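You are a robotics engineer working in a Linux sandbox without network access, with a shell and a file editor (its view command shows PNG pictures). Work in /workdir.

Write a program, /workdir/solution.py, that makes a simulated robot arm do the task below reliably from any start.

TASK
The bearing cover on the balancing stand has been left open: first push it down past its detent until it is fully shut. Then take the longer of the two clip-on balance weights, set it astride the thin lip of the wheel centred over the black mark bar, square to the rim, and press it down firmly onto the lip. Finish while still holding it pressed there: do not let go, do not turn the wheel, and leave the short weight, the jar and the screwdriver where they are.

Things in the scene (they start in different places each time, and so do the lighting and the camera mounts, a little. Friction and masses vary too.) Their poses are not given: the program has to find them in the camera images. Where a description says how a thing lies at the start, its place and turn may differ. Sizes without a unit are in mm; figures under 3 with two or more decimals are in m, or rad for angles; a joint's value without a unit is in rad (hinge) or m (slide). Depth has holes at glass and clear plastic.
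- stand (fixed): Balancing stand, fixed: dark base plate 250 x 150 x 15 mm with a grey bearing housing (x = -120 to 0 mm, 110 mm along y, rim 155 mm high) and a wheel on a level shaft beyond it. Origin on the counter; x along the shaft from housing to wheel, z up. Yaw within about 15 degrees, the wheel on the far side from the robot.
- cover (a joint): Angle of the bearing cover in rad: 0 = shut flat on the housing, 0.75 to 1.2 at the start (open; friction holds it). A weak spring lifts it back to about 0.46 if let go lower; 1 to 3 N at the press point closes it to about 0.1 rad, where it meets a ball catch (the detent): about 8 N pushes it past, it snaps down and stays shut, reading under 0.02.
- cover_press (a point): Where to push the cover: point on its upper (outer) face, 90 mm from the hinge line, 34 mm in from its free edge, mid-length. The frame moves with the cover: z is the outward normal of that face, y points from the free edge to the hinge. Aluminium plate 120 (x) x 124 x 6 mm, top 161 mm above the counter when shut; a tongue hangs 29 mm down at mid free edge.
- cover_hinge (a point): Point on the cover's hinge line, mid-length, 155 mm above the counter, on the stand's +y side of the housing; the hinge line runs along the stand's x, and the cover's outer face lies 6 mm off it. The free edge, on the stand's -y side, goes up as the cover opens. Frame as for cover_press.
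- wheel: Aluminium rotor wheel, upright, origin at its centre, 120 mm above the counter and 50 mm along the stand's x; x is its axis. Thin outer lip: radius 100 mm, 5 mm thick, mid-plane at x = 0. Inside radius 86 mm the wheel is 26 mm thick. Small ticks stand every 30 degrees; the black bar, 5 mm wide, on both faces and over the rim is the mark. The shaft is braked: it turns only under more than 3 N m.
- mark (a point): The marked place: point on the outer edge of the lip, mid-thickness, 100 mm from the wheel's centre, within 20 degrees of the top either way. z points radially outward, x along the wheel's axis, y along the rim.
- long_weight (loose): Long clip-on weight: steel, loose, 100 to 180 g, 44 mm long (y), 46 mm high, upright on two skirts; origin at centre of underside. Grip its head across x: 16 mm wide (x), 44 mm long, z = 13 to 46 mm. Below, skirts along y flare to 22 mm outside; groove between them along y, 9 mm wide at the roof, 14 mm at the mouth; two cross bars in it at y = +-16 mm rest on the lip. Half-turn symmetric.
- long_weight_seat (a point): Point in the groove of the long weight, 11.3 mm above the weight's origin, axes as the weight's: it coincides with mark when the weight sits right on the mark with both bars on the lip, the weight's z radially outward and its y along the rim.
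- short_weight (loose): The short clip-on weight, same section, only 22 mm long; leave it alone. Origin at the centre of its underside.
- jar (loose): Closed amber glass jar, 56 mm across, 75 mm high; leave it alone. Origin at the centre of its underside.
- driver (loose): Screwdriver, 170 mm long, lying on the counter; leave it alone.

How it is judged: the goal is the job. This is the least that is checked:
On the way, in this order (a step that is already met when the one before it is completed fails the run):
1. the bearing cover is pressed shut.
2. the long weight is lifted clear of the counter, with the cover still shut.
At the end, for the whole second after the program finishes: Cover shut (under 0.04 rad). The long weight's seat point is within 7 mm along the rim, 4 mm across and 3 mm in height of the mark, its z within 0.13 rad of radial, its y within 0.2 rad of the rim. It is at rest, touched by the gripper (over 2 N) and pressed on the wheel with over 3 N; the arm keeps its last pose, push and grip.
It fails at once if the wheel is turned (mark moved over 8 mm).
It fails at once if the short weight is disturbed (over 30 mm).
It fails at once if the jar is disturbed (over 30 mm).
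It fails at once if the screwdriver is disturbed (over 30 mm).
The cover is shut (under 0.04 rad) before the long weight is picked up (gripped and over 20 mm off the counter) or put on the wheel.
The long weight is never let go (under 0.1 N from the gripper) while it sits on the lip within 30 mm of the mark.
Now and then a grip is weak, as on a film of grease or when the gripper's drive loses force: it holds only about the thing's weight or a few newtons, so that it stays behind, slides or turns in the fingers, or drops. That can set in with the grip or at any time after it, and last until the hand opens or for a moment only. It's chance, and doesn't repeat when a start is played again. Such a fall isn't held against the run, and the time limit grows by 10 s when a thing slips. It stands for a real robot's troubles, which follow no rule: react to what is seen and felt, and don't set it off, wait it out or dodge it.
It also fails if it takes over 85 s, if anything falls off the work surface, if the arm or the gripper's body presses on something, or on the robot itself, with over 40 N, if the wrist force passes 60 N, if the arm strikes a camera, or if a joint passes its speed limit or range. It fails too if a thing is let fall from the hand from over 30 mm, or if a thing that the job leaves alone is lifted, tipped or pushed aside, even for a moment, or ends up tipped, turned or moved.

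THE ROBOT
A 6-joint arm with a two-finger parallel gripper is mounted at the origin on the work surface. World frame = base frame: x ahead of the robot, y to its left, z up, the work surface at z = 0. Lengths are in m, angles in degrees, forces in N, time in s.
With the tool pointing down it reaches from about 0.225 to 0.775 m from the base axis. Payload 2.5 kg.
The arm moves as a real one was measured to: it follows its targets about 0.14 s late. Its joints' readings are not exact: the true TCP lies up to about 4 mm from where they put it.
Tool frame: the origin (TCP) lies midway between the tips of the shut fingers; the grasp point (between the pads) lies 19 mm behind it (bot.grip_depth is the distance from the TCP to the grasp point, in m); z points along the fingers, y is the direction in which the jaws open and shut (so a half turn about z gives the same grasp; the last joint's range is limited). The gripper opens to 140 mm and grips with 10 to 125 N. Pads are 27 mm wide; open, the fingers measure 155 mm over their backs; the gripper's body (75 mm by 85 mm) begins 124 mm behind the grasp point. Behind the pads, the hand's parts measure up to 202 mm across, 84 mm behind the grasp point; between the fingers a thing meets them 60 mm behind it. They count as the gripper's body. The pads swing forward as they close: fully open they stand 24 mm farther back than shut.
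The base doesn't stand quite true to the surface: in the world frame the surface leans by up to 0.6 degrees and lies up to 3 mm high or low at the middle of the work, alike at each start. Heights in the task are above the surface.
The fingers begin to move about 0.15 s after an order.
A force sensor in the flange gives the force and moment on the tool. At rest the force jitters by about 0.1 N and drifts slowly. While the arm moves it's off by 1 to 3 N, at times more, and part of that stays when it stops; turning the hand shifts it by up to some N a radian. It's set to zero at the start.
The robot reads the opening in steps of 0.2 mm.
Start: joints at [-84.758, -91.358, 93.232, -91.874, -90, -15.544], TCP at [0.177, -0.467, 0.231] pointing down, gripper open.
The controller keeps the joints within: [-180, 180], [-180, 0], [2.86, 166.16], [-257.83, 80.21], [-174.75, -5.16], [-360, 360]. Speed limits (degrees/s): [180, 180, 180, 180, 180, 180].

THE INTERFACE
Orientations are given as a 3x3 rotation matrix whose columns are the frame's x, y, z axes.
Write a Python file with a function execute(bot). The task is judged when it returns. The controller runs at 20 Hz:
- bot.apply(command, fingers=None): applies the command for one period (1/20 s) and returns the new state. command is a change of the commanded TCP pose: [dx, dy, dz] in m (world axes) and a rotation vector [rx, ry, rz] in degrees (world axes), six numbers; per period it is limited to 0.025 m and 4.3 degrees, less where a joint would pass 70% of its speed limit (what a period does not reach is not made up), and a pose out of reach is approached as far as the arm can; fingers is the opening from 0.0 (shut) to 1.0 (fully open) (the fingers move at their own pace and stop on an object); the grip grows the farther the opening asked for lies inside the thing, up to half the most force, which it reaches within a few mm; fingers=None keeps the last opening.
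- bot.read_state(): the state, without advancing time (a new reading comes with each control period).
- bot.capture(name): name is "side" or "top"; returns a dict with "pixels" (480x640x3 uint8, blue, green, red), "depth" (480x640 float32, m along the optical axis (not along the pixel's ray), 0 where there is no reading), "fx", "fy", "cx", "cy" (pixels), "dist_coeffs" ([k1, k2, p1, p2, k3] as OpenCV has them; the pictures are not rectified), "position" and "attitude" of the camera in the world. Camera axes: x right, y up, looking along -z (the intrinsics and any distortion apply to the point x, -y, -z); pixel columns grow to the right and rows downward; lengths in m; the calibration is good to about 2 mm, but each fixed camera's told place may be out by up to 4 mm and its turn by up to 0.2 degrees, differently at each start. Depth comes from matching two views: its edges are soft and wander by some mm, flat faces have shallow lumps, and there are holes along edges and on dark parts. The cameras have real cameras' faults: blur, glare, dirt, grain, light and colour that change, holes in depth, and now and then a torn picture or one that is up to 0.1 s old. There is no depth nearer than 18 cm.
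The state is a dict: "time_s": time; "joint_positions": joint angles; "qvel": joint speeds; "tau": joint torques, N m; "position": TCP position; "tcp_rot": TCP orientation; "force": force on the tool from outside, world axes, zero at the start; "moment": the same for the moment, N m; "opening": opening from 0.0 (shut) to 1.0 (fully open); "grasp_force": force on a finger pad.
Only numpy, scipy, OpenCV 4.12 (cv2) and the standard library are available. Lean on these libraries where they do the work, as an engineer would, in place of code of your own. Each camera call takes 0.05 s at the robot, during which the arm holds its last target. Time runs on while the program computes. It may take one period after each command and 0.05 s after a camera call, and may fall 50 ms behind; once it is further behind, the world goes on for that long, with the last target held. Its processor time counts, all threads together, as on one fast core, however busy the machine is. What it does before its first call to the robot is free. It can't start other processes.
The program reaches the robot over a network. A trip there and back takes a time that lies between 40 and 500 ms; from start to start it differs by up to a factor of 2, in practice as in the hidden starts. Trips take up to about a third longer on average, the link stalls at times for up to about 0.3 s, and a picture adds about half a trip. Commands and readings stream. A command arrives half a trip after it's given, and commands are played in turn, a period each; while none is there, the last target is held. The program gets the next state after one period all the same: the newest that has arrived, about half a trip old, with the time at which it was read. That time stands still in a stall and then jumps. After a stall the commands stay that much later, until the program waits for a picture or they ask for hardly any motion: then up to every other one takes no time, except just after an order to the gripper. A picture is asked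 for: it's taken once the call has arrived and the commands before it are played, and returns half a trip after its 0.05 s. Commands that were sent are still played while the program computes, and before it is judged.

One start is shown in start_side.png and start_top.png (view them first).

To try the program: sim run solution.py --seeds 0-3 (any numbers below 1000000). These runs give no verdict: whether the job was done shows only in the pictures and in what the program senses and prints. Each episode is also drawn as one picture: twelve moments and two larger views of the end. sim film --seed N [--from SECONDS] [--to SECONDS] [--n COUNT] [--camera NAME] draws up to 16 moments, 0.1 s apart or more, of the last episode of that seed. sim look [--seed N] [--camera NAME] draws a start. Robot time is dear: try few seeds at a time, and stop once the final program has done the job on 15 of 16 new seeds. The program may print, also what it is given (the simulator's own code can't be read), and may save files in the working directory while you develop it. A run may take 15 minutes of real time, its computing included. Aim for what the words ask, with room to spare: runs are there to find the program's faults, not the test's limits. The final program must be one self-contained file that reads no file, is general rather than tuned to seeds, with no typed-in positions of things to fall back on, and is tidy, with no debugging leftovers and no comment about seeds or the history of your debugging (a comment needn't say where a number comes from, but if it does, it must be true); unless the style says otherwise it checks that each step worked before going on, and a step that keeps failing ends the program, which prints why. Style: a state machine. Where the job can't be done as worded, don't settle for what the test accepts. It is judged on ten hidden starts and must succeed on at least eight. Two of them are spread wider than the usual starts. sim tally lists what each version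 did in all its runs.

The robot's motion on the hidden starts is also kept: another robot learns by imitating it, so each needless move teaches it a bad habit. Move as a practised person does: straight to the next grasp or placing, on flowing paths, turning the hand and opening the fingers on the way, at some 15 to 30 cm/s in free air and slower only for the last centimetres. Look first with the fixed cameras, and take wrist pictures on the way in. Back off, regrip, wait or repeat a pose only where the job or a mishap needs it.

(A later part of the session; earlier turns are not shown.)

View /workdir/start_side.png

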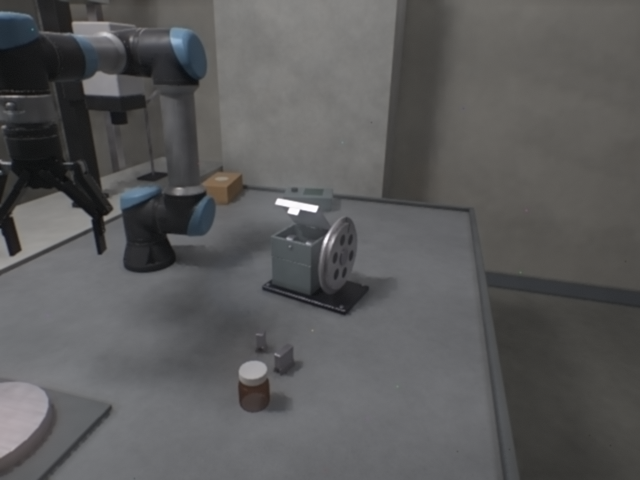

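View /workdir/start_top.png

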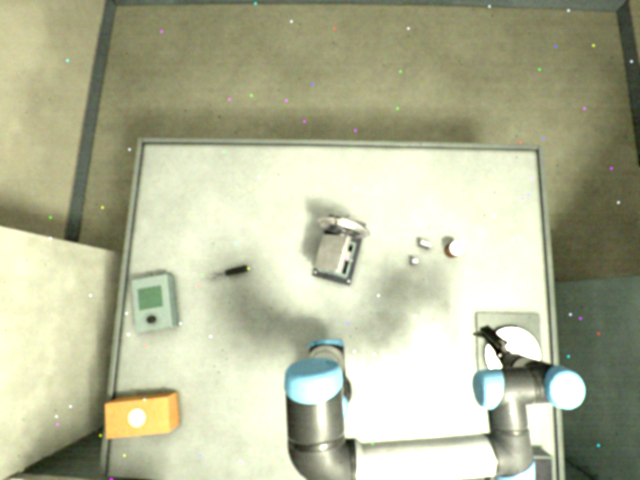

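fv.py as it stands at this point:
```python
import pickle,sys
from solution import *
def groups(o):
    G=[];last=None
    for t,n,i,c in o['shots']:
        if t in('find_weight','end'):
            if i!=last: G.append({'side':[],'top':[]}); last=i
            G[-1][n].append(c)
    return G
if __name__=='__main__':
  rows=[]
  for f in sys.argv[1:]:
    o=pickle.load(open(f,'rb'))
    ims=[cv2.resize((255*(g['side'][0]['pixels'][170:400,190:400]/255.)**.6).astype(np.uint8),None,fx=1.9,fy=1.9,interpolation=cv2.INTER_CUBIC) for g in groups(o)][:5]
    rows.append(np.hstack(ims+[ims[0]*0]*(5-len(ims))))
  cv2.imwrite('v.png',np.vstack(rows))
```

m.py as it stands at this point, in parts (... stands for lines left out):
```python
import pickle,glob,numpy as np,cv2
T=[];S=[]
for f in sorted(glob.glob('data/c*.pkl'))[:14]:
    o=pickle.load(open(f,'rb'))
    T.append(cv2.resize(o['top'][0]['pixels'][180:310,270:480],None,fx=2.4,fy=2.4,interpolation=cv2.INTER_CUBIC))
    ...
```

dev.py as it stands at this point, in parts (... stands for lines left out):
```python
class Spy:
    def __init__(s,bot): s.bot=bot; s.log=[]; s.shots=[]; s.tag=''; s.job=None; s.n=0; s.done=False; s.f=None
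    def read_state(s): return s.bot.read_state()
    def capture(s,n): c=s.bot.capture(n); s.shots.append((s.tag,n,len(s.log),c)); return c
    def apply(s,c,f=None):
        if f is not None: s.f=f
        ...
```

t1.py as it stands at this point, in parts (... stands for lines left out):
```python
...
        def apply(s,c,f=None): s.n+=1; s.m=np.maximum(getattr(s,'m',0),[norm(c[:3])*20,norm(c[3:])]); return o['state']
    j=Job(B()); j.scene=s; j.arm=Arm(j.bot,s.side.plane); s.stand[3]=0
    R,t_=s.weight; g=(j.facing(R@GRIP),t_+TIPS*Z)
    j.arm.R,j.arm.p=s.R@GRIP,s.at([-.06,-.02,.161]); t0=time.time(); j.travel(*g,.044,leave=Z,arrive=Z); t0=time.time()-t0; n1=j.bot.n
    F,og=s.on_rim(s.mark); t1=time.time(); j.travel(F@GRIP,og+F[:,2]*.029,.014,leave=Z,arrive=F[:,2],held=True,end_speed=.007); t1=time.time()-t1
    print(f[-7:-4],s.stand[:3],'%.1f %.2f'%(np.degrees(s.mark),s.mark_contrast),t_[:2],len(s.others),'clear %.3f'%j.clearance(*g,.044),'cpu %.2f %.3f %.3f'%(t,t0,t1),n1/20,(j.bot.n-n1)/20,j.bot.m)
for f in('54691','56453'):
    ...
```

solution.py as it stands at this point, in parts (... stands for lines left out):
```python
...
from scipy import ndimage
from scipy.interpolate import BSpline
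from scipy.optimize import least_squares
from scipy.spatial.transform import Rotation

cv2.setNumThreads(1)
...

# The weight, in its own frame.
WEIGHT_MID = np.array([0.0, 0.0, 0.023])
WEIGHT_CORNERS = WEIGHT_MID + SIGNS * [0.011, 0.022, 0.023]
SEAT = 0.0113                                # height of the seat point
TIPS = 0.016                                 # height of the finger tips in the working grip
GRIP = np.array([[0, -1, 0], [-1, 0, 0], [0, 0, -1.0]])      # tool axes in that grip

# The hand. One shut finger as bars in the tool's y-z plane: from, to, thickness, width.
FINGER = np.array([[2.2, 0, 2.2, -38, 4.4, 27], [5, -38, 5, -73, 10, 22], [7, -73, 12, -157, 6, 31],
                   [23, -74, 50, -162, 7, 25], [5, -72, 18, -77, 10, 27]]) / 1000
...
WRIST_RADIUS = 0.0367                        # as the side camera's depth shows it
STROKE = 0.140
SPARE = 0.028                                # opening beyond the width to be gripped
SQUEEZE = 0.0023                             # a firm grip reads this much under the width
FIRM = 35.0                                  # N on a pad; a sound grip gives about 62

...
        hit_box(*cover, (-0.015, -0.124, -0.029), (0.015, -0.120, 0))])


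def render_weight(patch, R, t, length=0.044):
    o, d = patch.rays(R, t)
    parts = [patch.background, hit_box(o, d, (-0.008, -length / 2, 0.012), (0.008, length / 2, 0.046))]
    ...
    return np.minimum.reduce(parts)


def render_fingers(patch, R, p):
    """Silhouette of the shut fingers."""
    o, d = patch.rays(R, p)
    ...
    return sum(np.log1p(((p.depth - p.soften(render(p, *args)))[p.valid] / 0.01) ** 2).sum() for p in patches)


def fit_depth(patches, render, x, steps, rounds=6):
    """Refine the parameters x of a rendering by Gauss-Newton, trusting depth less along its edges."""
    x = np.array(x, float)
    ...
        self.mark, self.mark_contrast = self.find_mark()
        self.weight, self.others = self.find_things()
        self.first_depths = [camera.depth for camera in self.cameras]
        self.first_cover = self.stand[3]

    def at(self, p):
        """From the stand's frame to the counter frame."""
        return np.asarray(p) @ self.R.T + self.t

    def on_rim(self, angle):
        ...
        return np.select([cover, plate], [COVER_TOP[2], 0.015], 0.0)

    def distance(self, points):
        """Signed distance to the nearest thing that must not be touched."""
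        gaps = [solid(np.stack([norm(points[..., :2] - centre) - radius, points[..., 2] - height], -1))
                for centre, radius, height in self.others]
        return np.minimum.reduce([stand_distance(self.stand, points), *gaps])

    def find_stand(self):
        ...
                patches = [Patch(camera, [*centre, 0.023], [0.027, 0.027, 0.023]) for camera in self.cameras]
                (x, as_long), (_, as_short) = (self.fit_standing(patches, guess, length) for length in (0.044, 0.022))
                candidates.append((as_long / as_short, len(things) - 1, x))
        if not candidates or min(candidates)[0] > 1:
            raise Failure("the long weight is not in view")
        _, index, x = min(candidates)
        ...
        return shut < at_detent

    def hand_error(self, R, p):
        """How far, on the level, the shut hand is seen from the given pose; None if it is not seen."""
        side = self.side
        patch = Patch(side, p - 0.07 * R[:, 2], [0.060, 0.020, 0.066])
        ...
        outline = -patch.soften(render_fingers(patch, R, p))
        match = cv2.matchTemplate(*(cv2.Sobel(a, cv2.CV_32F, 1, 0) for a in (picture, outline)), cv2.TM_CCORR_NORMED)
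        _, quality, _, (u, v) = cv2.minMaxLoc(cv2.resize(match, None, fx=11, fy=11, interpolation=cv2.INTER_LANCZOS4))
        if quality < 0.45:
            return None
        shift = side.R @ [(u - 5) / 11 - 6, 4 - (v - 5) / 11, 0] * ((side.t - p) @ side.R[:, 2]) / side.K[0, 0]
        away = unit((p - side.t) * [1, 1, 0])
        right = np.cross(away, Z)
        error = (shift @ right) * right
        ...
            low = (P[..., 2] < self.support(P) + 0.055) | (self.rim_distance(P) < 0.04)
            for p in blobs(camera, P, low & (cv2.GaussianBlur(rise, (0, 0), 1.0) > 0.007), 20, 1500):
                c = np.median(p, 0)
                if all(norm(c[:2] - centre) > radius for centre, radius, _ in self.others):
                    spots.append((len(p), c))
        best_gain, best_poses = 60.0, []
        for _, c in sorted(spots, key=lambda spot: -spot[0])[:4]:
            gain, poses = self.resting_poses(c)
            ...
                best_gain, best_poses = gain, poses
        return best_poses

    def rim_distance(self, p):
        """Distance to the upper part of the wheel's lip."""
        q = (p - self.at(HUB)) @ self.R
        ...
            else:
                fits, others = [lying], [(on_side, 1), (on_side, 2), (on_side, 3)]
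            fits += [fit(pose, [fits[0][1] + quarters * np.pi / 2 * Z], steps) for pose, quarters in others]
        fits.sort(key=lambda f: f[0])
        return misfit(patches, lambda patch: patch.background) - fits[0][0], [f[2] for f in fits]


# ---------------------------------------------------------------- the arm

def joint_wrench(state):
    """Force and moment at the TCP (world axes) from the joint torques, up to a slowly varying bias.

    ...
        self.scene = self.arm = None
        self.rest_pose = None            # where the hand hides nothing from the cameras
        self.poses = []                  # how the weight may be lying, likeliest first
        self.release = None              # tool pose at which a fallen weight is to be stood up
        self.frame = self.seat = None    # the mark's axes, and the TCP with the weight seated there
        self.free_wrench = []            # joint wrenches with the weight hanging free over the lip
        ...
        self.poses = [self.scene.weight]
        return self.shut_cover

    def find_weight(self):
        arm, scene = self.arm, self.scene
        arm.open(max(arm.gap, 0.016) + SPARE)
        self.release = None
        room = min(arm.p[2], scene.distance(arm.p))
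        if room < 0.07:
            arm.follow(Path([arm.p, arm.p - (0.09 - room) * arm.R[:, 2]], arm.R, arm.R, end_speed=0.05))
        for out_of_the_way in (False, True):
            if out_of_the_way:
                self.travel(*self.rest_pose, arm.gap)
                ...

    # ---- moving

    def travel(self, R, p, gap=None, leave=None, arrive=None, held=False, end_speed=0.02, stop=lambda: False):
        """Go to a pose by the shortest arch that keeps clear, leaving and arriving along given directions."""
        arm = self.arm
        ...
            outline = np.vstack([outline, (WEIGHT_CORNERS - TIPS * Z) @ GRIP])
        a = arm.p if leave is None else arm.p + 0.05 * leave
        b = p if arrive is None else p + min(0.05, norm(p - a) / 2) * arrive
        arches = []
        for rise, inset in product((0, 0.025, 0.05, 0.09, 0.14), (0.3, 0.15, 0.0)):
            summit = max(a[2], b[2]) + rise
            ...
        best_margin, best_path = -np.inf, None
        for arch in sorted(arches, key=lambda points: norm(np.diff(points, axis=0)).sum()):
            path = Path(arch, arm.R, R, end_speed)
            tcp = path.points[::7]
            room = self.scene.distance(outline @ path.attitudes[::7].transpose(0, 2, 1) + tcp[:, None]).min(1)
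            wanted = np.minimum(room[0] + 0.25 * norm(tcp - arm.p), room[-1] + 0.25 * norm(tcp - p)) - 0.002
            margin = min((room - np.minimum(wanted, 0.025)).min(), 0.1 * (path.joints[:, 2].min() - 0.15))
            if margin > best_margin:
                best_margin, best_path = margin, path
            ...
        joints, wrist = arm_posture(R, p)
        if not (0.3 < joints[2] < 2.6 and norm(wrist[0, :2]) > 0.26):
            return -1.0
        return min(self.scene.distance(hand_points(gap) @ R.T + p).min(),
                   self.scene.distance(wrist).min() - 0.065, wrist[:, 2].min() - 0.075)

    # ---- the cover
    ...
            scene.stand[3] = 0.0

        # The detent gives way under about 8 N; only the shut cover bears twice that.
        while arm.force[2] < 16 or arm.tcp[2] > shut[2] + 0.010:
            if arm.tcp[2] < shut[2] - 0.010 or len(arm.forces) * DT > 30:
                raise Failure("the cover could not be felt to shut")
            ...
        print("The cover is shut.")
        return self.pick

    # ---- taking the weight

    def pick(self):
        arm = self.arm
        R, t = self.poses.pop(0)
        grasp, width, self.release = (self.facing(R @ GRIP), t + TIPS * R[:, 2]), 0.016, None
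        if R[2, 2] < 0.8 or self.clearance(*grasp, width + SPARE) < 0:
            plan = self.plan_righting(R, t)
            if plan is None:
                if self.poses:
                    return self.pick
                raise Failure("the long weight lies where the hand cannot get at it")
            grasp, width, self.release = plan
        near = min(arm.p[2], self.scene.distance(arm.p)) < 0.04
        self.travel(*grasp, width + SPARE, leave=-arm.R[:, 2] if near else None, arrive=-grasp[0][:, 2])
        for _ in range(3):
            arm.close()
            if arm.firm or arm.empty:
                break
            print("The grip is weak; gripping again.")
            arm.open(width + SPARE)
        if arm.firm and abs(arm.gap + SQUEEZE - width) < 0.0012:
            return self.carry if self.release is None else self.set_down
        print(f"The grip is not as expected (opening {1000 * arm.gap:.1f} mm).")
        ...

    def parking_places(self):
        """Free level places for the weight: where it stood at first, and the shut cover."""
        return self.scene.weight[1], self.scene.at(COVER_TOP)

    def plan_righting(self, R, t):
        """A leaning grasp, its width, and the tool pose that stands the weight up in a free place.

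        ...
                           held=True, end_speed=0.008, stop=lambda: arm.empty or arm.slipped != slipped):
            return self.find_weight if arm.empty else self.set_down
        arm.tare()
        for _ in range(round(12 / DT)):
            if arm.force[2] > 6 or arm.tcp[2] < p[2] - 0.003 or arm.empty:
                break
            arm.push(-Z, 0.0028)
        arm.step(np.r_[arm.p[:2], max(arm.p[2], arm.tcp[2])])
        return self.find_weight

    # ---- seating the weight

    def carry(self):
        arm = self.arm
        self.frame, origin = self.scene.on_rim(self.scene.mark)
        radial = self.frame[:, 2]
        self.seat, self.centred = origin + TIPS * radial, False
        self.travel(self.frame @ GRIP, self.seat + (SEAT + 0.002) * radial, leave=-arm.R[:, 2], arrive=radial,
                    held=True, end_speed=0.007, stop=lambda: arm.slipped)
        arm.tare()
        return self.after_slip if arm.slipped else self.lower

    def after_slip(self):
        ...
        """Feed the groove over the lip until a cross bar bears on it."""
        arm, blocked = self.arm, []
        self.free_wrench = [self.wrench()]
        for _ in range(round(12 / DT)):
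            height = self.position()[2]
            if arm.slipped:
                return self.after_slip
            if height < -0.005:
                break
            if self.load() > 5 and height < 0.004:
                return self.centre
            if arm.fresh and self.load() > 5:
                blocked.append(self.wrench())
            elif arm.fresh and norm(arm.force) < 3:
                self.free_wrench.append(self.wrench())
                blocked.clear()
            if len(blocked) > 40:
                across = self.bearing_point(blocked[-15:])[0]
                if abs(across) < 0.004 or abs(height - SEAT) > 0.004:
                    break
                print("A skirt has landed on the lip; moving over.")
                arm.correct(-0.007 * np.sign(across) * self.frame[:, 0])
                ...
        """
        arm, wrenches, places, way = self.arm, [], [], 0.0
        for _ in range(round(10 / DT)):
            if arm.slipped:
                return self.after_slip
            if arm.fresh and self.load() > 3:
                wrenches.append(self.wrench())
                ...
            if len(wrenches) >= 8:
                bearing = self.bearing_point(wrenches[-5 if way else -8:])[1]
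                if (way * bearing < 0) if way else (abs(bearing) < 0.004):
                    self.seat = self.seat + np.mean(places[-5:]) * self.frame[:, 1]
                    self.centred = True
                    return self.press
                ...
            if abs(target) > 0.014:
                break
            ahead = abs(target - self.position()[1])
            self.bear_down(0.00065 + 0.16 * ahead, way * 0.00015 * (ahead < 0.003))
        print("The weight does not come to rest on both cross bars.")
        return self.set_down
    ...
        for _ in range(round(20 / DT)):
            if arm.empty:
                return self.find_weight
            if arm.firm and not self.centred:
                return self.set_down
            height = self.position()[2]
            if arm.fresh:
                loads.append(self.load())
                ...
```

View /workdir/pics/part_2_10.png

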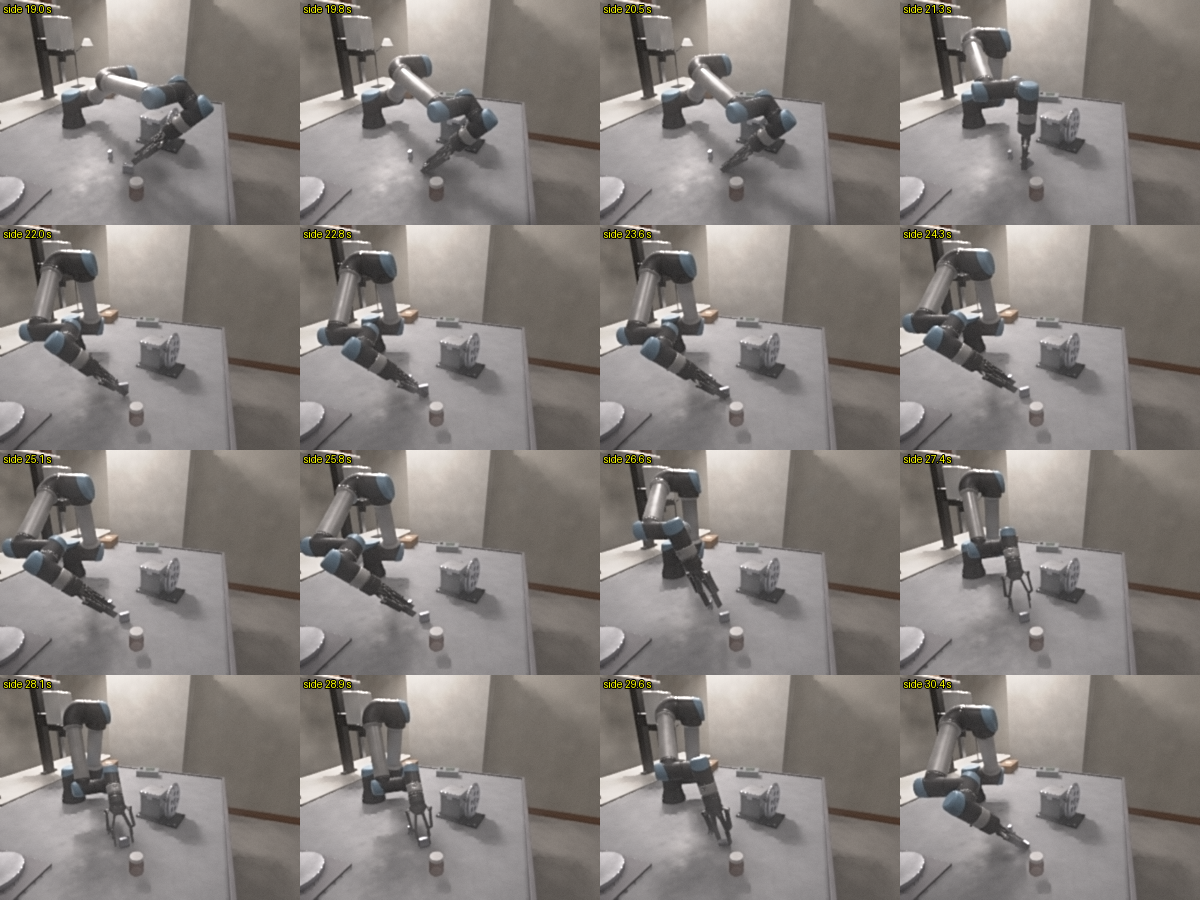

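```bash
cd /workdir; cat > ds.py <<'EOF'
import pickle,glob,copy
from solution import *
from fv import groups
def dataset():
    D=[]
    for f in sorted(glob.glob('poses/*_?.pkl')):
        sh,R,t=pickle.load(open(f,'rb')); D.append((f[6:13],pickle.load(open(f[:-5]+'init.pkl','rb')),sh))
    for f in sorted(glob.glob('logs/r_*.pkl')):
        try: o=pickle.load(open(f,'rb'))
        except Exception: continue
        init={n:[c for t,m,i,c in o['shots'] if t=='survey' and m==n] for n in('side','top')}
        for k,g in enumerate(groups(o)[:-1]):
            if f[7:12]=='55898' and k>0: continue
            D.append((f[7:12]+'g%d'%k,init,g))
    for f in sorted(glob.glob('data/c*.pkl')):
        o=pickle.load(open(f,'rb')); D.append((f[5:9],{n:o[n][:2] for n in('side','top')},{n:o[n][1:3] for n in('side','top')}))
    return D
def scene(init,sh):
    s=Scene(init); s.stand[3]=0
    for c,n in zip(s.cameras,('side','top')): c.load(sh[n])
    return s
EOF
python3 - <<'EOF'
s=open('solution.py').read()
# veto spots where something already stood in the first top picture
s=s.replace('''                if all(norm(c[:2] - centre) > radius for centre, radius, _ in self.others):
''','''                if self.fixtures.query(c[:2])[0] > 0.012:
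''')
s=s.replace('''        self.first_cover = self.stand[3]
''','''        self.first_cover = self.stand[3]
        P = self.top.cloud()[self.top.valid]
        P = P[(abs(P[:, 2] - 0.065) < 0.05) & (norm(P[:, :2] - self.weight[1][:2]) > 0.04)]
        self.fixtures = KDTree(P[stand_distance(self.stand, P) > 0.03, :2])      # ground plan of what else stands about
''').replace("from scipy.spatial.transform","from scipy.spatial import KDTree\nfrom scipy.spatial.transform")
open('solution.py','w').write(s)
EOF
cat > disc.py <<'EOF'
from ds import *
import time
np.set_printoptions(precision=2,suppress=True,linewidth=200)
def faces(patch,R,t):
    o,d=patch.rays(R,t); Zs=[];Ids=[]
    for k,(Q,c,half) in enumerate([(np.eye(3),.029*Z,(.008,.022,.017))]+[(rot(.2*s*Y),np.array([s*.0077,0,.0065]),(.002,.022,.0066)) for s in(-1,1)]):
        oo,dd=Q@(o-c),Q@d; half=np.array(half); z=hit_box(oo,dd,-half,half)
        Zs.append(z); Ids.append(3*k+(abs(oo[:,None]+dd*np.where(np.isfinite(z),z,0))/half[:,None]).argmax(0))
    Zs=np.array(Zs); k=Zs.argmin(0); ids=np.choose(k,Ids); ids[(ids==4)|(ids==7)]=1
    return np.where(Zs.min(0)<patch.background,ids,-1)
def shading(cam,patch,R,t):
    best=np.inf; img=np.exp(cam.shade[patch.window]); mid=t+R@WEIGHT_MID
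    for yaw in(-.07,0,.07):
        Rn=rot(yaw*Z)@R; ids=faces(patch,Rn,mid-Rn@WEIGHT_MID)
        M=np.array([patch.soften((ids==k)*1.) for k in(0,1,2,3,5,6,8)]); m=M.sum(0); out=(m<.05)*1.; sel=(m>.05)&patch.clear
        A=M[:,sel].T; Pinv=np.linalg.solve(A.T@A+1e-2*np.eye(7),A.T); wo=cv2.GaussianBlur(out,(0,0),1.5)+1e-9
        for du,dv in product(np.arange(-1.5,1.6,.5),repeat=2):
            I=cv2.warpAffine(img,np.array([[1,0,du],[0,1,dv]]),img.shape[::-1],borderMode=cv2.BORDER_REPLICATE)
            y=(I-(1-m)*cv2.GaussianBlur(I*out,(0,0),1.5)/wo)[sel]; best=min(best,np.mean(abs(y-A@(Pinv@y))))
    return best
if __name__=='__main__':
  T=[]
  for n,init,sh in dataset():
    s=scene(init,sh); t0=time.time(); P=s.search_weight(); t0=time.time()-t0
    if not P: print(n,'none'); continue
    mid=P[0][1]+P[0][0]@WEIGHT_MID; pas=[Patch(c,mid,[.04,.04,.025]) for c in s.cameras]
    for c,p in zip(s.cameras,pas):
        p.background=render_stand(p,s.stand); z=c.cloud(p.window)[...,2]; p.clear=~ndimage.binary_dilation(p.valid&(z>mid[2]+.03),iterations=2); p.valid=p.valid&(z<mid[2]+.037)
    d=np.array([[misfit([p],render_weight,*q) for q in P] for p in pas]); t1=time.time()
    sh_=np.array([shading(s.side,pas[0],*q) for q in P]); t1=time.time()-t1
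    kind=['U' if q[0][2,2]>.8 else 'I' if q[0][2,2]<-.8 else ('E' if abs(q[0][2,1])>.8 else 'S')+'%d'%np.degrees(np.arctan2(q[0][1,2],q[0][0,2])) for q in P]
    print(n,kind,mid,'depth',d.sum(0).round(0),'shade',sh_/sh_.min(),'%.2f %.2f'%(t0,t1))
    if n[0]!='c':
        u,v=s.side.project(mid).astype(int)-24; g=np.exp(s.side.shade[v:v+48,u:u+48]); g=cv2.cvtColor(cv2.resize(((g-g.min())/np.ptp(g)*255).astype(np.uint8),None,fx=7,fy=7,interpolation=cv2.INTER_CUBIC),8)
        for q,col in((P[0],(0,0,255)),(P[sh_.argmin()],(0,255,0))):
            cv2.circle(g,tuple(((s.side.project(q[1])-[u,v]+.5)*7).astype(int)),4 if col[1] else 7,col,2)
        cv2.putText(g,n,(4,16),0,.5,(0,255,255)); T.append(g)
  T+=[T[0]*0]*(-len(T)%6); cv2.imwrite('v.png',np.vstack([np.hstack(T[i:i+6]) for i in range(0,len(T),6)]))
EOF
OMP_NUM_THREADS=1 python3 disc.py
```

View /workdir/v.png

```text
50805_0 ['U', 'E-83', 'E98', 'I'] [ 0.63 -0.29  0.02] depth [634. 677. 682. 763.] shade [1.   1.52 1.58 1.64] 0.37 0.05
50805_1 ['S-113', 'S-18', 'S158', 'S73'] [ 0.63 -0.29  0.01] depth [427. 440. 474. 510.] shade [1.   1.23 1.08 1.32] 0.39 0.06
54350_0 ['E48', 'E-127', 'U', 'I'] [ 0.57 -0.23  0.02] depth [548. 564. 653. 666.] shade [1.17 1.28 1.   1.33] 0.34 0.05
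54350_1 ['E-95', 'U', 'I', 'E85'] [ 0.57 -0.22  0.02] depth [579. 585. 660. 686.] shade [1.73 1.   1.95 1.48] 0.38 0.05
54350_2 ['S-14', 'S-121', 'S59', 'S154'] [ 0.57 -0.23  0.01] depth [499. 524. 532. 531.] shade [2.08 1.   1.81 1.83] 0.36 0.05
54350_3 ['S-124', 'S149', 'S63', 'S-28'] [ 0.57 -0.23  0.01] depth [294. 313. 330. 350.] shade [1.   1.72 1.42 1.69] 0.16 0.05
54350_4 ['S-98', 'S176', 'S-6', 'S85'] [ 0.52 -0.24  0.01] depth [372. 441. 522. 546.] shade [1.08 1.   1.2  1.02] 0.36 0.05
61939_0 ['E-168', 'E6', 'U', 'I'] [ 0.54 -0.34  0.02] depth [880. 880. 950. 956.] shade [1.15 1.   1.11 1.16] 0.24 0.06
61939_1 ['E43', 'U', 'E-135', 'I'] [ 0.52 -0.34  0.02] depth [1041. 1045. 1083. 1127.] shade [1.35 1.   1.3  1.02] 0.43 0.07
52009g0 ['E-94', 'I', 'U', 'E80'] [ 0.44 -0.14  0.02] depth [305. 412. 419. 424.] shade [1.   1.   1.02 1.15] 0.29 0.04
52009g1 ['U', 'E-34', 'I', 'E149'] [ 0.47 -0.21  0.02] depth [513. 541. 562. 575.] shade [1.   1.33 1.44 1.47] 0.35 0.05
55898g0 ['I', 'E-88', 'E88', 'U'] [0.58 0.02 0.04] depth [369. 418. 471. 474.] shade [1.   1.05 1.04 1.08] 0.15 0.04
57232g0 ['S135', 'S50', 'S-142', 'S-35'] [ 0.53 -0.19  0.01] depth [174. 204. 255. 302.] shade [1.   1.07 1.22 1.06] 0.15 0.05
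57232g1 ['S132', 'S50', 'S-143', 'S-42'] [ 0.53 -0.19  0.01] depth [202. 284. 292. 382.] shade [1.   1.02 1.25 1.04] 0.22 0.05
57232g2 ['E104', 'E-78', 'U', 'I'] [ 0.56 -0.26  0.02] depth [373. 507. 526. 581.] shade [1.24 1.   1.1  1.45] 0.38 0.06
57232g3 ['U', 'E-160', 'E17', 'I'] [ 0.56 -0.26  0.02] depth [717. 726. 746. 810.] shade [1.   1.66 1.63 1.23] 0.39 0.05
58611g0 ['U', 'I', 'E18', 'E-158'] [ 0.49 -0.22  0.02] depth [518. 547. 588. 604.] shade [1.   1.49 1.74 1.66] 0.27 0.05
c000 ['E169', 'I', 'U', 'E-5'] [0.49 0.02 0.18] depth [5334. 5351. 5355. 5362.] shade [1.33 1.24 1.   1.48] 0.34 0.04
c001 ['I', 'E-4', 'E-172', 'U'] [0.49 0.06 0.18] depth [5534. 5569. 5594. 5614.] shade [1.   1.   1.02 1.01] 0.35 0.04
c002 ['E-4', 'E157', 'U', 'I'] [0.42 0.2  0.18] depth [4072. 4192. 4204. 4211.] shade [1.54 1.37 1.   1.22] 0.36 0.03
c003 ['E171', 'E-3', 'U', 'I'] [0.55 0.16 0.18] depth [4613. 4621. 4681. 4725.] shade [1.   1.03 1.12 1.21] 0.34 0.03
c004 ['E-8', 'I', 'E179', 'U'] [0.54 0.12 0.18] depth [4971. 4993. 5007. 5024.] shade [1.08 1.   1.12 1.12] 0.34 0.04
c005 ['E165', 'I', 'E-9', 'U'] [0.59 0.03 0.18] depth [5212. 5227. 5234. 5292.] shade [1.09 1.15 1.13 1.  ] 0.36 0.04
c006 ['I', 'E170', 'E-7', 'U'] [0.46 0.05 0.18] depth [5448. 5474. 5482. 5494.] shade [1.15 1.22 1.24 1.  ] 0.36 0.04
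c007 ['U', 'E-9', 'E178', 'I'] [0.49 0.2  0.18] depth [5208. 5230. 5233. 5249.] shade [1.   1.7  1.72 1.74] 0.34 0.03
c008 ['E4', 'U', 'I', 'E-148'] [0.5  0.11 0.18] depth [5226. 5265. 5309. 5341.] shade [2.01 1.   1.58 2.08] 0.35 0.04
c009 ['E-179', 'I', 'E3', 'U'] [0.49 0.11 0.18] depth [5397. 5411. 5416. 5467.] shade [1.92 1.67 1.92 1.  ] 0.36 0.04
c010 ['E173', 'E-4', 'I', 'U'] [0.56 0.03 0.18] depth [5402. 5411. 5460. 5517.] shade [1.14 1.   1.22 1.33] 0.38 0.04
c011 ['I', 'E169', 'E-9', 'U'] [0.48 0.05 0.18] depth [5108. 5108. 5116. 5137.] shade [1.12 1.08 1.06 1.  ] 0.34 0.04
c012 ['I', 'E-3', 'E-175', 'U'] [0.37 0.29 0.18] depth [4239. 4290. 4316. 4384.] shade [1.21 1.21 1.23 1.  ] 0.34 0.03
c013 ['I', 'E-3', 'E170', 'U'] [0.47 0.17 0.18] depth [4593. 4635. 4646. 4663.] shade [2.08 2.19 2.22 1.  ] 0.33 0.03
```

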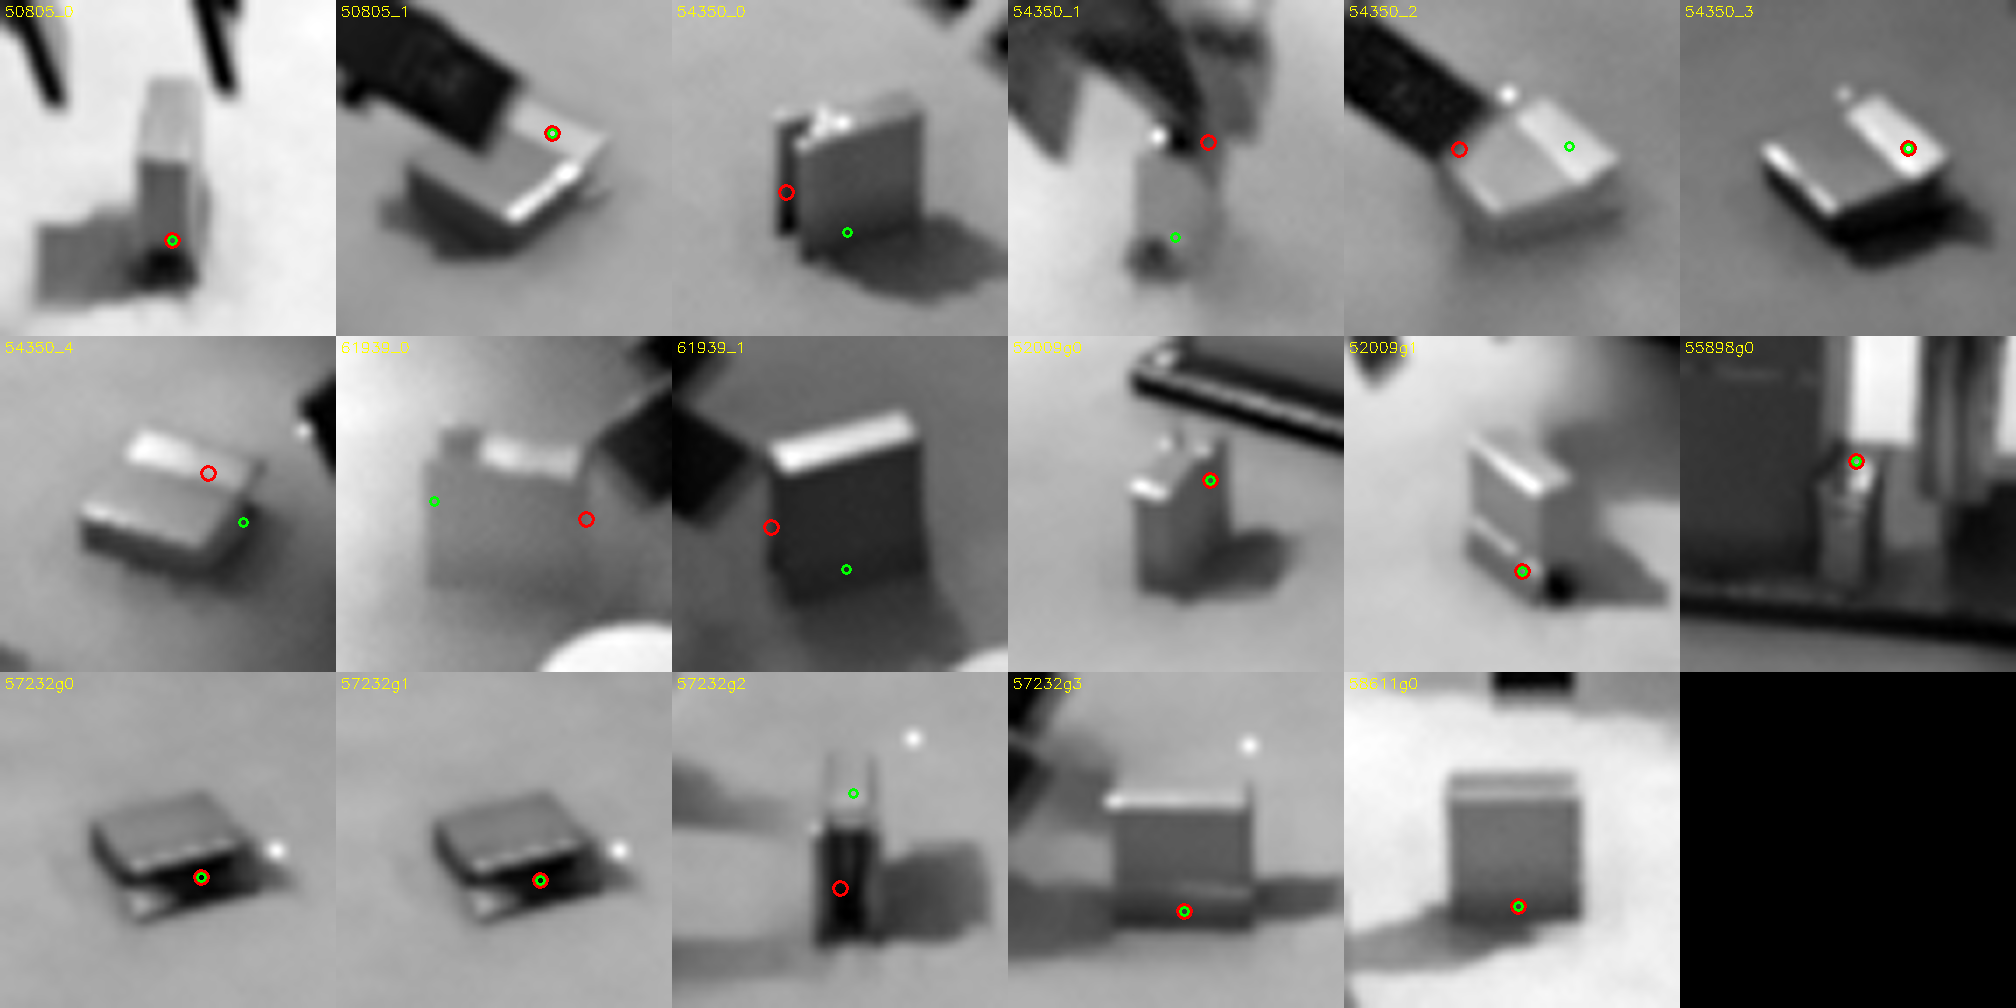

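```bash
cd /workdir; python3 - <<'EOF'
s=open('solution.py').read()
def rep(a,b):
    global s
    assert s.count(a)==1,(s.count(a),a); s=s.replace(a,b)
def between(a,b,new):
    global s
    i=s.index(a); j=s.index(b,i); s=s[:i]+new+s[j:]

between('def render_weight','def render_fingers','''def weight_boxes(patch, R, t, length=0.044):
    """The patch's rays in the frame of the head and of each skirt, with that part's half sizes."""
    o, d = patch.rays(R, t)
    yield o - 0.029 * Z, d, np.array([0.008, length / 2, 0.017])
    for side, flare in zip((-1, 1), FLARES):
        yield flare @ (o - [side * 0.0077, 0, 0.0065]), flare @ d, np.array([0.002, length / 2, 0.0066])


def render_weight(patch, R, t, length=0.044):
    return np.minimum.reduce([patch.background,
                              *(hit_box(o, d, -half, half) for o, d, half in weight_boxes(patch, R, t, length))])


def render_faces(patch, R, t):
    """One mask for each visible face of the weight; its end faces count as one."""
    nearest, faces = patch.background, np.full(patch.d.shape[1], -1)
    for (o, d, half), names in zip(weight_boxes(patch, R, t), ([0, 1, 2], [3, 1, 4], [5, 1, 6])):
        depth = hit_box(o, d, -half, half)
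        seen, nearest = depth < nearest, np.minimum(depth, nearest)
        axis = (abs(o[:, None] + d[:, seen] * depth[seen]) / half[:, None]).argmax(0)
        faces[seen] = np.take(names, axis)
    return np.array([patch.soften(1.0 * (faces == name)) for name in range(7)])


''')
rep("SEAT = 0.0113 ","FLARES = Rotation.from_rotvec([-0.2 * Y, 0.2 * Y]).as_matrix()\nSEAT = 0.0113 ")
rep('''def fit_depth(''','''def shading_misfit(patch, picture, usable, R, t):
    """How badly the picture is explained by a weight near this pose with one grey level on each face."""
    mid, errors = t + R @ WEIGHT_MID, []
    for yaw in (-0.07, 0, 0.07):
        turned = rot(yaw * Z) @ R
        faces = render_faces(patch, turned, mid - turned @ WEIGHT_MID)
        covered = faces.sum(0)
        outside, inside = 1.0 * (covered < 0.05), usable & (covered >= 0.05)
        if inside.sum() < 30:
            return 1.0
        A = faces[:, inside].T
        solver = np.linalg.solve(A.T @ A + 0.01 * np.eye(len(faces)), A.T)
        spread = cv2.GaussianBlur(outside, (0, 0), 1.5) + 1e-9
        for du, dv in product(np.arange(-1.5, 1.6, 0.5), repeat=2):
            moved = cv2.warpAffine(picture, np.array([[1, 0, du], [0, 1, dv]]), picture.shape[::-1],
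                                   borderMode=cv2.BORDER_REPLICATE)
            own = (moved - (1 - covered) * cv2.GaussianBlur(moved * outside, (0, 0), 1.5) / spread)[inside]
            errors.append(abs(own - A @ (solver @ own)).mean())
    return min(errors) + 0.01


def fit_depth(''')
between('''        best_gain, best_poses = 60.0''','''    def rim_distance''','''        found = [self.resting_poses(c) for _, c in sorted(spots, key=lambda spot: -spot[0])[:3]]
        return max([(60.0, []), *found], key=lambda f: f[0])[1]

''')
between('''        fits.sort(key''','''

# ---------------------------------------------------------------- the arm''','''
        # These differ only in where the skirts are, which depth and shading together tell.
        view = patches[0]
        hand = self.side.valid[view.window] & ~view.valid
        picture, usable = np.exp(self.side.shade[view.window]), ~ndimage.binary_dilation(hand, iterations=2)
        fits.sort(key=lambda f: f[0] / 100 + 3 * np.log(shading_misfit(view, picture, usable, *f[2]))
                  - 0.3 * (f[2][0][2, 2] > 0.8))
        return misfit(patches, lambda patch: patch.background) - fits[0][0], [f[2] for f in fits]
''')
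rep('''        if not candidates or min(candidates)[0] > 1:''','''        if not candidates or min(candidates)[0] > (1.0 if len(candidates) == 1 else 1.3):''')
rep('''"""Signed distance to the nearest thing that must not be touched."""''','''"""Signed distance to the nearest of the counter, the stand and the things to be left alone."""''')
rep("[stand_distance(self.stand, points), *gaps]","[points[..., 2], stand_distance(self.stand, points), *gaps]")
rep('''from the given pose; None if it is not seen."""''','''from the given pose; zero if it is not made out."""''')
rep('''        if quality < 0.45:
            return None
''','''        if quality < 0.45:
            print("The hand is not clear in the picture; going by touch alone.")
            return np.zeros(3)
''')

between('''    def find_weight(self):''','''        for out_of_the_way''','''    def find_weight(self):
        arm, scene = self.arm, self.scene
        arm.open(max(arm.gap, 0.016) + SPARE)
        self.release = None
        if scene.distance(arm.p) < 0.07:
            back = arm.p - 0.05 * arm.R[:, 2]
            arm.follow(Path([arm.p, back, back + 0.04 * Z], arm.R, arm.R, end_speed=0.05))
''')
between('''    def travel(self''','''        arches = []''','''    def travel(self, R, p, gap=None, leave=Z, arrive=Z, around=None, end_speed=0.02, stop=lambda: False):
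        """Go to a pose by the shortest arch that keeps clear, leaving and arriving along given directions.

        The weight is either in the hand or, if it is to be kept clear of, at the pose `around`.
        """
        arm = self.arm
        outline = hand_points(gap or arm.gap)
        if arm.held_gap is not None:
            outline = np.vstack([outline, self.held_corners, self.held_corners + arm.slipped * SAG * Z])

        def room_at(attitudes, tcp):
            points = outline @ np.swapaxes(attitudes, -1, -2) + tcp[..., None, :]
            room = self.scene.distance(points)
            if around is not None:
                room = np.minimum(room, solid(abs((points - around[1]) @ around[0] - WEIGHT_MID) - WEIGHT_HALF))
            return room.min(-1)

        angle = norm(rotvec(R @ arm.R.T))
        a = arm.p + np.clip(0.05 - room_at(arm.R, arm.p), 0, 0.05) * leave
        b = p + min(0.05, norm(p - a) / 2 + 0.04 * angle) * arrive
''')
between('''            tcp = path.points[::7]''','''            margin = min(''','''            tcp, turned = path.points[::7], path.turned[::7] * angle
            room = room_at(path.attitudes[::7], tcp)
            wanted = np.minimum(room[0] + 0.25 * norm(tcp - arm.p) + 0.02 * turned,
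                                room[-1] + 0.25 * norm(tcp - p) + 0.02 * (angle - turned)) - 0.003
''')
rep('''WEIGHT_CORNERS = WEIGHT_MID + SIGNS * [0.011, 0.022, 0.023]''','''WEIGHT_HALF = np.array([0.011, 0.022, 0.023])''')
rep('''GRIP = np.array([[0, -1, 0], [-1, 0, 0], [0, 0, -1.0]])      # tool axes in that grip
''','''GRIP = np.array([[0, -1, 0], [-1, 0, 0], [0, 0, -1.0]])      # tool axes in that grip
SAG = 0.030                                  # how far it can slip down and still be held
''')
rep('''        return min(self.scene.distance(hand_points(gap) @ R.T + p).min(),
                   self.scene.distance(wrist).min() - 0.065, wrist[:, 2].min() - 0.075)''','''        hand = hand_points(gap) @ R.T + p
        # The finger tips are meant to come close to the surface that the weight rests on.
        hand[:, 2] = np.maximum(hand[:, 2], self.scene.support(p) + 0.015)
        return min(self.scene.distance(hand).min(), self.scene.distance(wrist).min() - 0.07)''')
rep('''        self.release = None              # tool''','''        self.held_corners = None         # the weight's corners in the tool frame
        self.release = None              # tool''')
between('''        while arm.force[2] < 16''','''    # ---- taking''','''        for _ in range(round(12 / DT)):
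            height = arm.tcp[2] - shut[2]
            if height < -0.010 or (height < 0.010 and arm.force[2] > 16):
                break
            arm.push(-Z, 0.0022)
        if arm.force[2] < 12:
            raise Failure("the cover could not be felt to shut")
        touch = arm.tcp + 0.0005 * Z
        arm.step(arm.tcp - 0.0008 * Z)
        scene.side.load([self.bot.capture("side")])
        if not scene.cover_looks_shut():
            print("The cover does not look shut; pressing again.")
            return self.shut_cover
        arm.correct(scene.hand_error(arm.R, np.r_[touch[:2], shut[2]]) + (shut[2] - touch[2]) * Z)
        print("The cover is shut.")
        return self.pick

''')
between('''    def pick(self):''','''        for _ in range(3):''','''    def pick(self):
        """Grip the weight: by its head if it stands upright and free, or else so as to stand it up."""
        arm, plan = self.arm, None
        while plan is None:
            if not self.poses:
                raise Failure("the long weight lies where the hand cannot get at it")
            R, t = self.poses.pop(0)
            grasp = self.facing(R @ GRIP), t + TIPS * R[:, 2]
            ready = R[2, 2] > 0.8 and self.clearance(*grasp, 0.016 + SPARE) > 0
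            plan = (grasp, 0.016, None) if ready else self.plan_righting(R, t)
        (tool, p), width, self.release = plan
        self.held_corners = (t + (WEIGHT_MID + SIGNS * WEIGHT_HALF) @ R.T - p) @ tool
        self.travel(tool, p, width + SPARE, leave=-arm.R[:, 2], arrive=-tool[:, 2], around=(R, t))
''')
rep("if arm.firm and abs(arm.gap + SQUEEZE - width) < 0.0012:","if arm.firm and abs(arm.gap + SQUEEZE - width) < 0.0022:")
rep("SQUEEZE = 0.0023                             # a firm grip reads this much under the width","SQUEEZE = 0.003                              # a firm grip reads about this much under the width")
between('''    def plan_righting''','''    # ---- seating''','''    def leaning_grasps(self, R, t):
        """Grasps across a level axis of the weight, each with its width and the turn to give the weight."""
        floor, inverted = self.scene.support(t + R @ WEIGHT_MID), R[2, 2] < -0.8
        for axis, width, aim in ((0, 0.022, 0.018) if inverted else (0, 0.016, 0.031), (1, 0.044, 0.020), (2, 0.046, 0.023)):
            if abs(R[2, axis]) > 0.3:
                continue
            jaw, target = unit(R[:, axis] * [1, 1, 0]), t + aim * R[:, 2]
            turns = [-np.pi / 2, np.pi / 2] if inverted else [np.arctan2(jaw @ np.cross(R[:, 2], Z), R[2, 2])]
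            for lean in np.radians(np.arange(-60, 61, 15)):
                along = rot(lean * jaw) @ -Z
                # The pads' corners stay off the surface and, when they grip the head, off the skirts.
                depth = min(0.012, (target[2] - floor - 0.003 - PAD_HALF * abs(np.sin(lean))) / np.cos(lean))
                if width == 0.016:
                    cos = -along @ R[:, 2]
                    if cos < -0.1:
                        continue
                    depth = min(depth, (aim - TIPS - PAD_HALF * np.sqrt(max(1 - cos ** 2, 0))) / max(cos, 0.01))
                grasp = self.facing(np.c_[np.cross(jaw, along), jaw, along]), target + depth * along
                for turn in [0.0] + (turns if axis < 2 else []):
                    if abs(lean + turn) < 1.15:
                        yield grasp, width, rot(turn * jaw)

    def plan_righting(self, R, t):
        """A grasp, its width, and the tool pose that sets the weight down in a free place; or None.

        The weight is turned as far towards upright as the room allows, at most by a right angle.
        """
        mid, best_cost, best = t + R @ WEIGHT_MID, np.inf, None
        for (tool, p), width, turn in self.leaning_grasps(R, t):
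            room = self.clearance(tool, p, width + SPARE)
            effort = 3 * (1 - (turn @ R)[2, 2]) + 2 * (2 + tool[2, 2] + (turn @ tool)[2, 2])
            if room < 0.003 or effort - 50 * min(room, 0.015) > best_cost:
                continue
            for (_, place), yaw in product(self.parking_places(), np.radians(np.arange(-180, 180, 30))):
                T = rot(yaw * Z) @ turn
                if (T @ tool)[:, 1] @ self.scene.R @ GRIP[:, 1] < 0:
                    continue
                release = T @ tool, place + (abs(T @ R)[2] @ WEIGHT_HALF) * Z + T @ (p - mid)
                least = min(room, self.clearance(*release, width + SPARE))
                cost = effort + 0.2 * abs(yaw) + 3 * norm(place - mid) - 50 * min(least, 0.015)
                if least > 0.003 and cost < best_cost:
                    best_cost, best = cost, ((tool, p), width, release)
        return best

    def set_down(self):
        """Stand the held weight on a free place, to take it afresh."""
        arm = self.arm
        if self.release is None:
            R, t = min(self.parking_places(), key=lambda pose: norm(pose[1] - arm.p))
            self.release = self.facing(R @ GRIP), t + TIPS * Z
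        (R, p), slipped = self.release, arm.slipped
        leave = -arm.R[:, 2] if self.scene.rim_distance(arm.p) < 0.05 else Z
        if not self.travel(R, p + (SAG if slipped else 0.006) * Z, leave=leave, end_speed=0.008,
                           stop=lambda: arm.empty or arm.slipped != slipped):
            return self.find_weight if arm.empty else self.set_down
        arm.tare()
        for _ in range(round(12 / DT)):
            if arm.force[2] > 6 or arm.tcp[2] < p[2] - 0.004 or arm.empty:
                break
            arm.push(-Z, 0.0028)
        arm.step(np.r_[arm.p[:2], max(arm.p[2], arm.tcp[2])])
        return self.find_weight

''')
rep("return self.scene.weight[1], self.scene.at(COVER_TOP)","return self.scene.weight, (self.scene.R, self.scene.at(COVER_TOP))")
rep("held=True, end_speed=0.007","end_speed=0.007")
rep('''            if arm.slipped:
                return self.after_slip
            if height < -0.005:''','''            if arm.slipped:
                return self.press
            if height < -0.005:''')
rep('''            if arm.slipped:
                return self.after_slip
            if arm.fresh and self.load() > 3:''','''            if arm.slipped:
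                return self.press
            if arm.fresh and self.load() > 3:''')
rep("np.mean(places[-5:]) * self","(np.mean(places[-5:]) - 0.0003 * way) * self")
rep("way * 0.00015 * (ahead < 0.003))","way * 0.00015 * (ahead < 0.003 and self.load() > 3))")
rep('''            if arm.firm and not self.centred:
''','''            if arm.firm and not self.centred:
                print("The weight has shifted in the fingers.")
''')
open('solution.py','w').write(s)

d=open('dev.py').read()
d=d.replace("s.shots.append((s.tag,n,len(s.log),c)); return c","s.shots.append((s.tag,n,len(s.log),c)) if len(s.shots)<24 or s.tag=='end' else 0; return c")
open('dev.py','w').write(d)
EOF
cat > t2.py <<'EOF'
from ds import *
import time
np.set_printoptions(precision=3,suppress=True,linewidth=200)
st=pickle.load(open('data/c000.pkl','rb'))['state']
class B:
    def __init__(s): s.P=[]
    def read_state(s): return st
    def apply(s,c,f=None): s.P.append(np.array(c)); return st
for n,init,sh in dataset():
    if n[0]=='c': continue
    s=scene(init,sh); t0=time.time(); P=s.search_weight(); t0=time.time()-t0; q=P[0]
    kind='U' if q[0][2,2]>.8 else 'I' if q[0][2,2]<-.8 else ('E' if abs(q[0][2,1])>.8 else 'S')+'%d'%np.degrees(np.arctan2(q[0][1,2],q[0][0,2]))
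    j=Job(B()); j.scene=s; j.arm=a=Arm(j.bot,s.side.plane); t1=time.time(); pl=j.plan_righting(*q); t1=time.time()-t1; x=''
    if pl:
        (tool,p),w,rel=pl; a.R,a.p=tool,p; a.held_gap=a.gap; a.step_=a.step; j.held_corners=(q[1]+(WEIGHT_MID+SIGNS*WEIGHT_HALF)@q[0].T-p)@tool; zs=[]
        def step(p,R,gap): a.p,a.R=p,R; zs.append((j.held_corners@R.T+p)[:,2].min())
        a.step=step; t2=time.time(); j.travel(rel[0],rel[1]+.006*Z,w+SPARE); t2=time.time()-t2
        x='w %.3f lean %.0f->%.0f up %.2f to %s T %.1f low %.3f high %.3f cpu %.2f'%(w,np.degrees(np.arccos(-tool[2,2])),np.degrees(np.arccos(-rel[0][2,2])),(rel[0]@tool.T@q[0])[2,2],rel[1],len(zs)/20,min(zs[8:-8]),max(zs),t2)
    print(n,kind,'%.2f %.2f'%(t0,t1),x)
EOF
OMP_NUM_THREADS=1 python3 t2.py; sed -i 's/leave=Z,arrive=F\[:,2\],held=True/arrive=F[:,2]/; s/F,og=s.on_rim/j.arm.held_gap=j.arm.gap; j.held_corners=(WEIGHT_MID+SIGNS*WEIGHT_HALF-TIPS*Z)@GRIP; j.arm.step=lambda p,R,gap,a=j.arm:(Arm.step(a,p,R),setattr(a,"slipped",False)); F,og=s.on_rim/; s/leave=Z,arrive=Z/around=s.weight/' t1.py; OMP_NUM_THREADS=1 python3 t1.py
```

```text
50805_0 U 0.46 0.07 w 0.016 lean 0->0 up 1.00 to [ 0.625 -0.288  0.019] T 1.2 low 0.020 high 0.046 cpu 0.00
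50805_1 S-113 0.46 0.05 w 0.044 lean 45->49 up 1.00 to [ 0.626 -0.285  0.023] T 2.0 low 0.018 high 0.048 cpu 0.00
54350_0 E48 0.41 0.03 w 0.016 lean 45->45 up 1.00 to [ 0.572 -0.227  0.026] T 2.0 low 0.018 high 0.048 cpu 0.00
54350_1 U 0.44 0.08 w 0.016 lean 0->0 up 1.00 to [ 0.568 -0.231  0.019] T 1.2 low 0.020 high 0.046 cpu 0.00
54350_2 S-122 0.42 0.06 w 0.044 lean 45->49 up 1.00 to [ 0.57  -0.228  0.023] T 2.0 low 0.018 high 0.049 cpu 0.00
54350_3 S-124 0.20 0.06 w 0.044 lean 45->49 up 1.00 to [ 0.57  -0.228  0.023] T 2.0 low 0.018 high 0.049 cpu 0.00
54350_4 S-98 0.43 0.06 w 0.044 lean 45->49 up 1.00 to [ 0.57  -0.228  0.023] T 2.1 low 0.020 high 0.048 cpu 0.00
61939_0 E6 0.34 0.03 w 0.016 lean 45->45 up 1.00 to [ 0.543 -0.344  0.026] T 2.0 low 0.019 high 0.048 cpu 0.00
61939_1 U 0.50 0.09 w 0.016 lean 0->0 up 1.00 to [ 0.538 -0.345  0.019] T 1.3 low 0.019 high 0.047 cpu 0.00
52009g0 E-94 0.39 0.04 w 0.016 lean 60->30 up 1.00 to [ 0.472 -0.219  0.023] T 2.1 low 0.019 high 0.050 cpu 0.00
52009g1 U 0.39 0.06 w 0.016 lean 0->0 up 1.00 to [ 0.472 -0.214  0.019] T 1.2 low 0.019 high 0.047 cpu 0.00
55898g0 I 0.17 0.01 
57232g0 S135 0.18 0.06 w 0.044 lean 60->34 up 1.00 to [ 0.57  -0.268  0.028] T 2.8 low 0.019 high 0.050 cpu 0.00
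57232g1 S131 0.28 0.06 w 0.044 lean 45->49 up 1.00 to [ 0.565 -0.267  0.023] T 2.5 low 0.020 high 0.048 cpu 0.00
57232g2 E104 0.42 0.02 w 0.016 lean 30->60 up 1.00 to [ 0.567 -0.258  0.028] T 2.0 low 0.019 high 0.047 cpu 0.00
57232g3 U 0.42 0.09 w 0.016 lean 0->0 up 1.00 to [ 0.566 -0.264  0.019] T 1.2 low 0.019 high 0.047 cpu 0.00
58611g0 U 0.38 0.09 w 0.016 lean 0->0 up 1.00 to [ 0.49  -0.224  0.019] T 1.2 low 0.020 high 0.046 cpu 0.00
000 [ 0.547 -0.049 -0.246] -16.7 0.51 [ 0.485 -0.221] 3 clear 0.016 cpu 0.56 0.035 0.006 2.25 2.35 [0.28  3.361]
001 [0.565 0.044 0.217] 3.7 0.24 [ 0.394 -0.36 ] 4 clear 0.016 cpu 0.51 0.039 0.007 3.2 3.25 [0.28  1.813]
002 [ 0.474  0.136 -0.204] -9.1 0.43 [ 0.463 -0.398] 4 clear 0.016 cpu 0.42 0.038 0.007 3.35 3.35 [0.28  1.422]
003 [ 0.598  0.103 -0.213] 4.9 0.40 [ 0.555 -0.336] 5 clear 0.014 cpu 0.42 0.032 0.007 3.1 3.2 [0.28  2.349]
004 [0.586 0.086 0.032] 2.2 0.27 [ 0.49  -0.224] 3 clear 0.016 cpu 0.45 0.036 0.006 3.2 2.9 [0.28 2.51]
005 [ 0.633 -0.008 -0.103] 4.8 0.21 [ 0.516 -0.218] 4 clear 0.016 cpu 0.46 0.039 0.006 2.95 2.65 [0.28  2.401]
006 [ 0.508  0.007 -0.143] -14.9 0.37 [ 0.625 -0.288] 3 clear 0.016 cpu 0.47 0.037 0.006 3.05 2.65 [0.28  0.699]
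007 [ 0.544  0.141 -0.064] -5.2 0.27 [ 0.568 -0.231] 4 clear 0.016 cpu 0.46 0.040 0.007 3.1 2.9 [0.28 2.82]
008 [0.572 0.07  0.146] 5.0 0.43 [ 0.566 -0.264] 3 clear 0.016 cpu 0.47 0.039 0.007 3.25 2.9 [0.28  0.885]
009 [0.559 0.066 0.14 ] -17.5 0.21 [ 0.617 -0.202] 3 clear 0.016 cpu 0.47 0.039 0.006 3.1 2.55 [0.28  1.388]
010 [ 0.619 -0.026 -0.175] 14.9 0.25 [ 0.538 -0.345] 4 clear 0.016 cpu 0.51 0.042 0.009 3.25 3.05 [0.28  0.587]
011 [ 0.52   0.015 -0.233] -17.4 0.36 [ 0.472 -0.214] 3 clear 0.016 cpu 0.48 0.041 0.006 3.0 2.55 [0.28  3.581]
012 [ 0.423  0.239 -0.16 ] 11.2 0.46 [ 0.649 -0.233] 4 clear 0.016 cpu 0.44 0.041 0.008 3.4 3.4 [0.28  1.078]
013 [ 0.522  0.134 -0.108] -18.1 0.33 [ 0.46  -0.195] 4 clear 0.016 cpu 0.46 0.040 0.007 3.25 2.75 [0.28  3.329]
[ 1.677  0.8   -0.   ] True 0.0063669681549072266
[np.float64(613.5376775480711), np.float64(966.1799413185732), np.float64(1524.0910779341295)]
[-1.009  1.357  0.   ] True 0.006031513214111328
[np.float64(432.8580514476381), np.float64(387.07404222862897), np.float64(714.2990637172469)]
```

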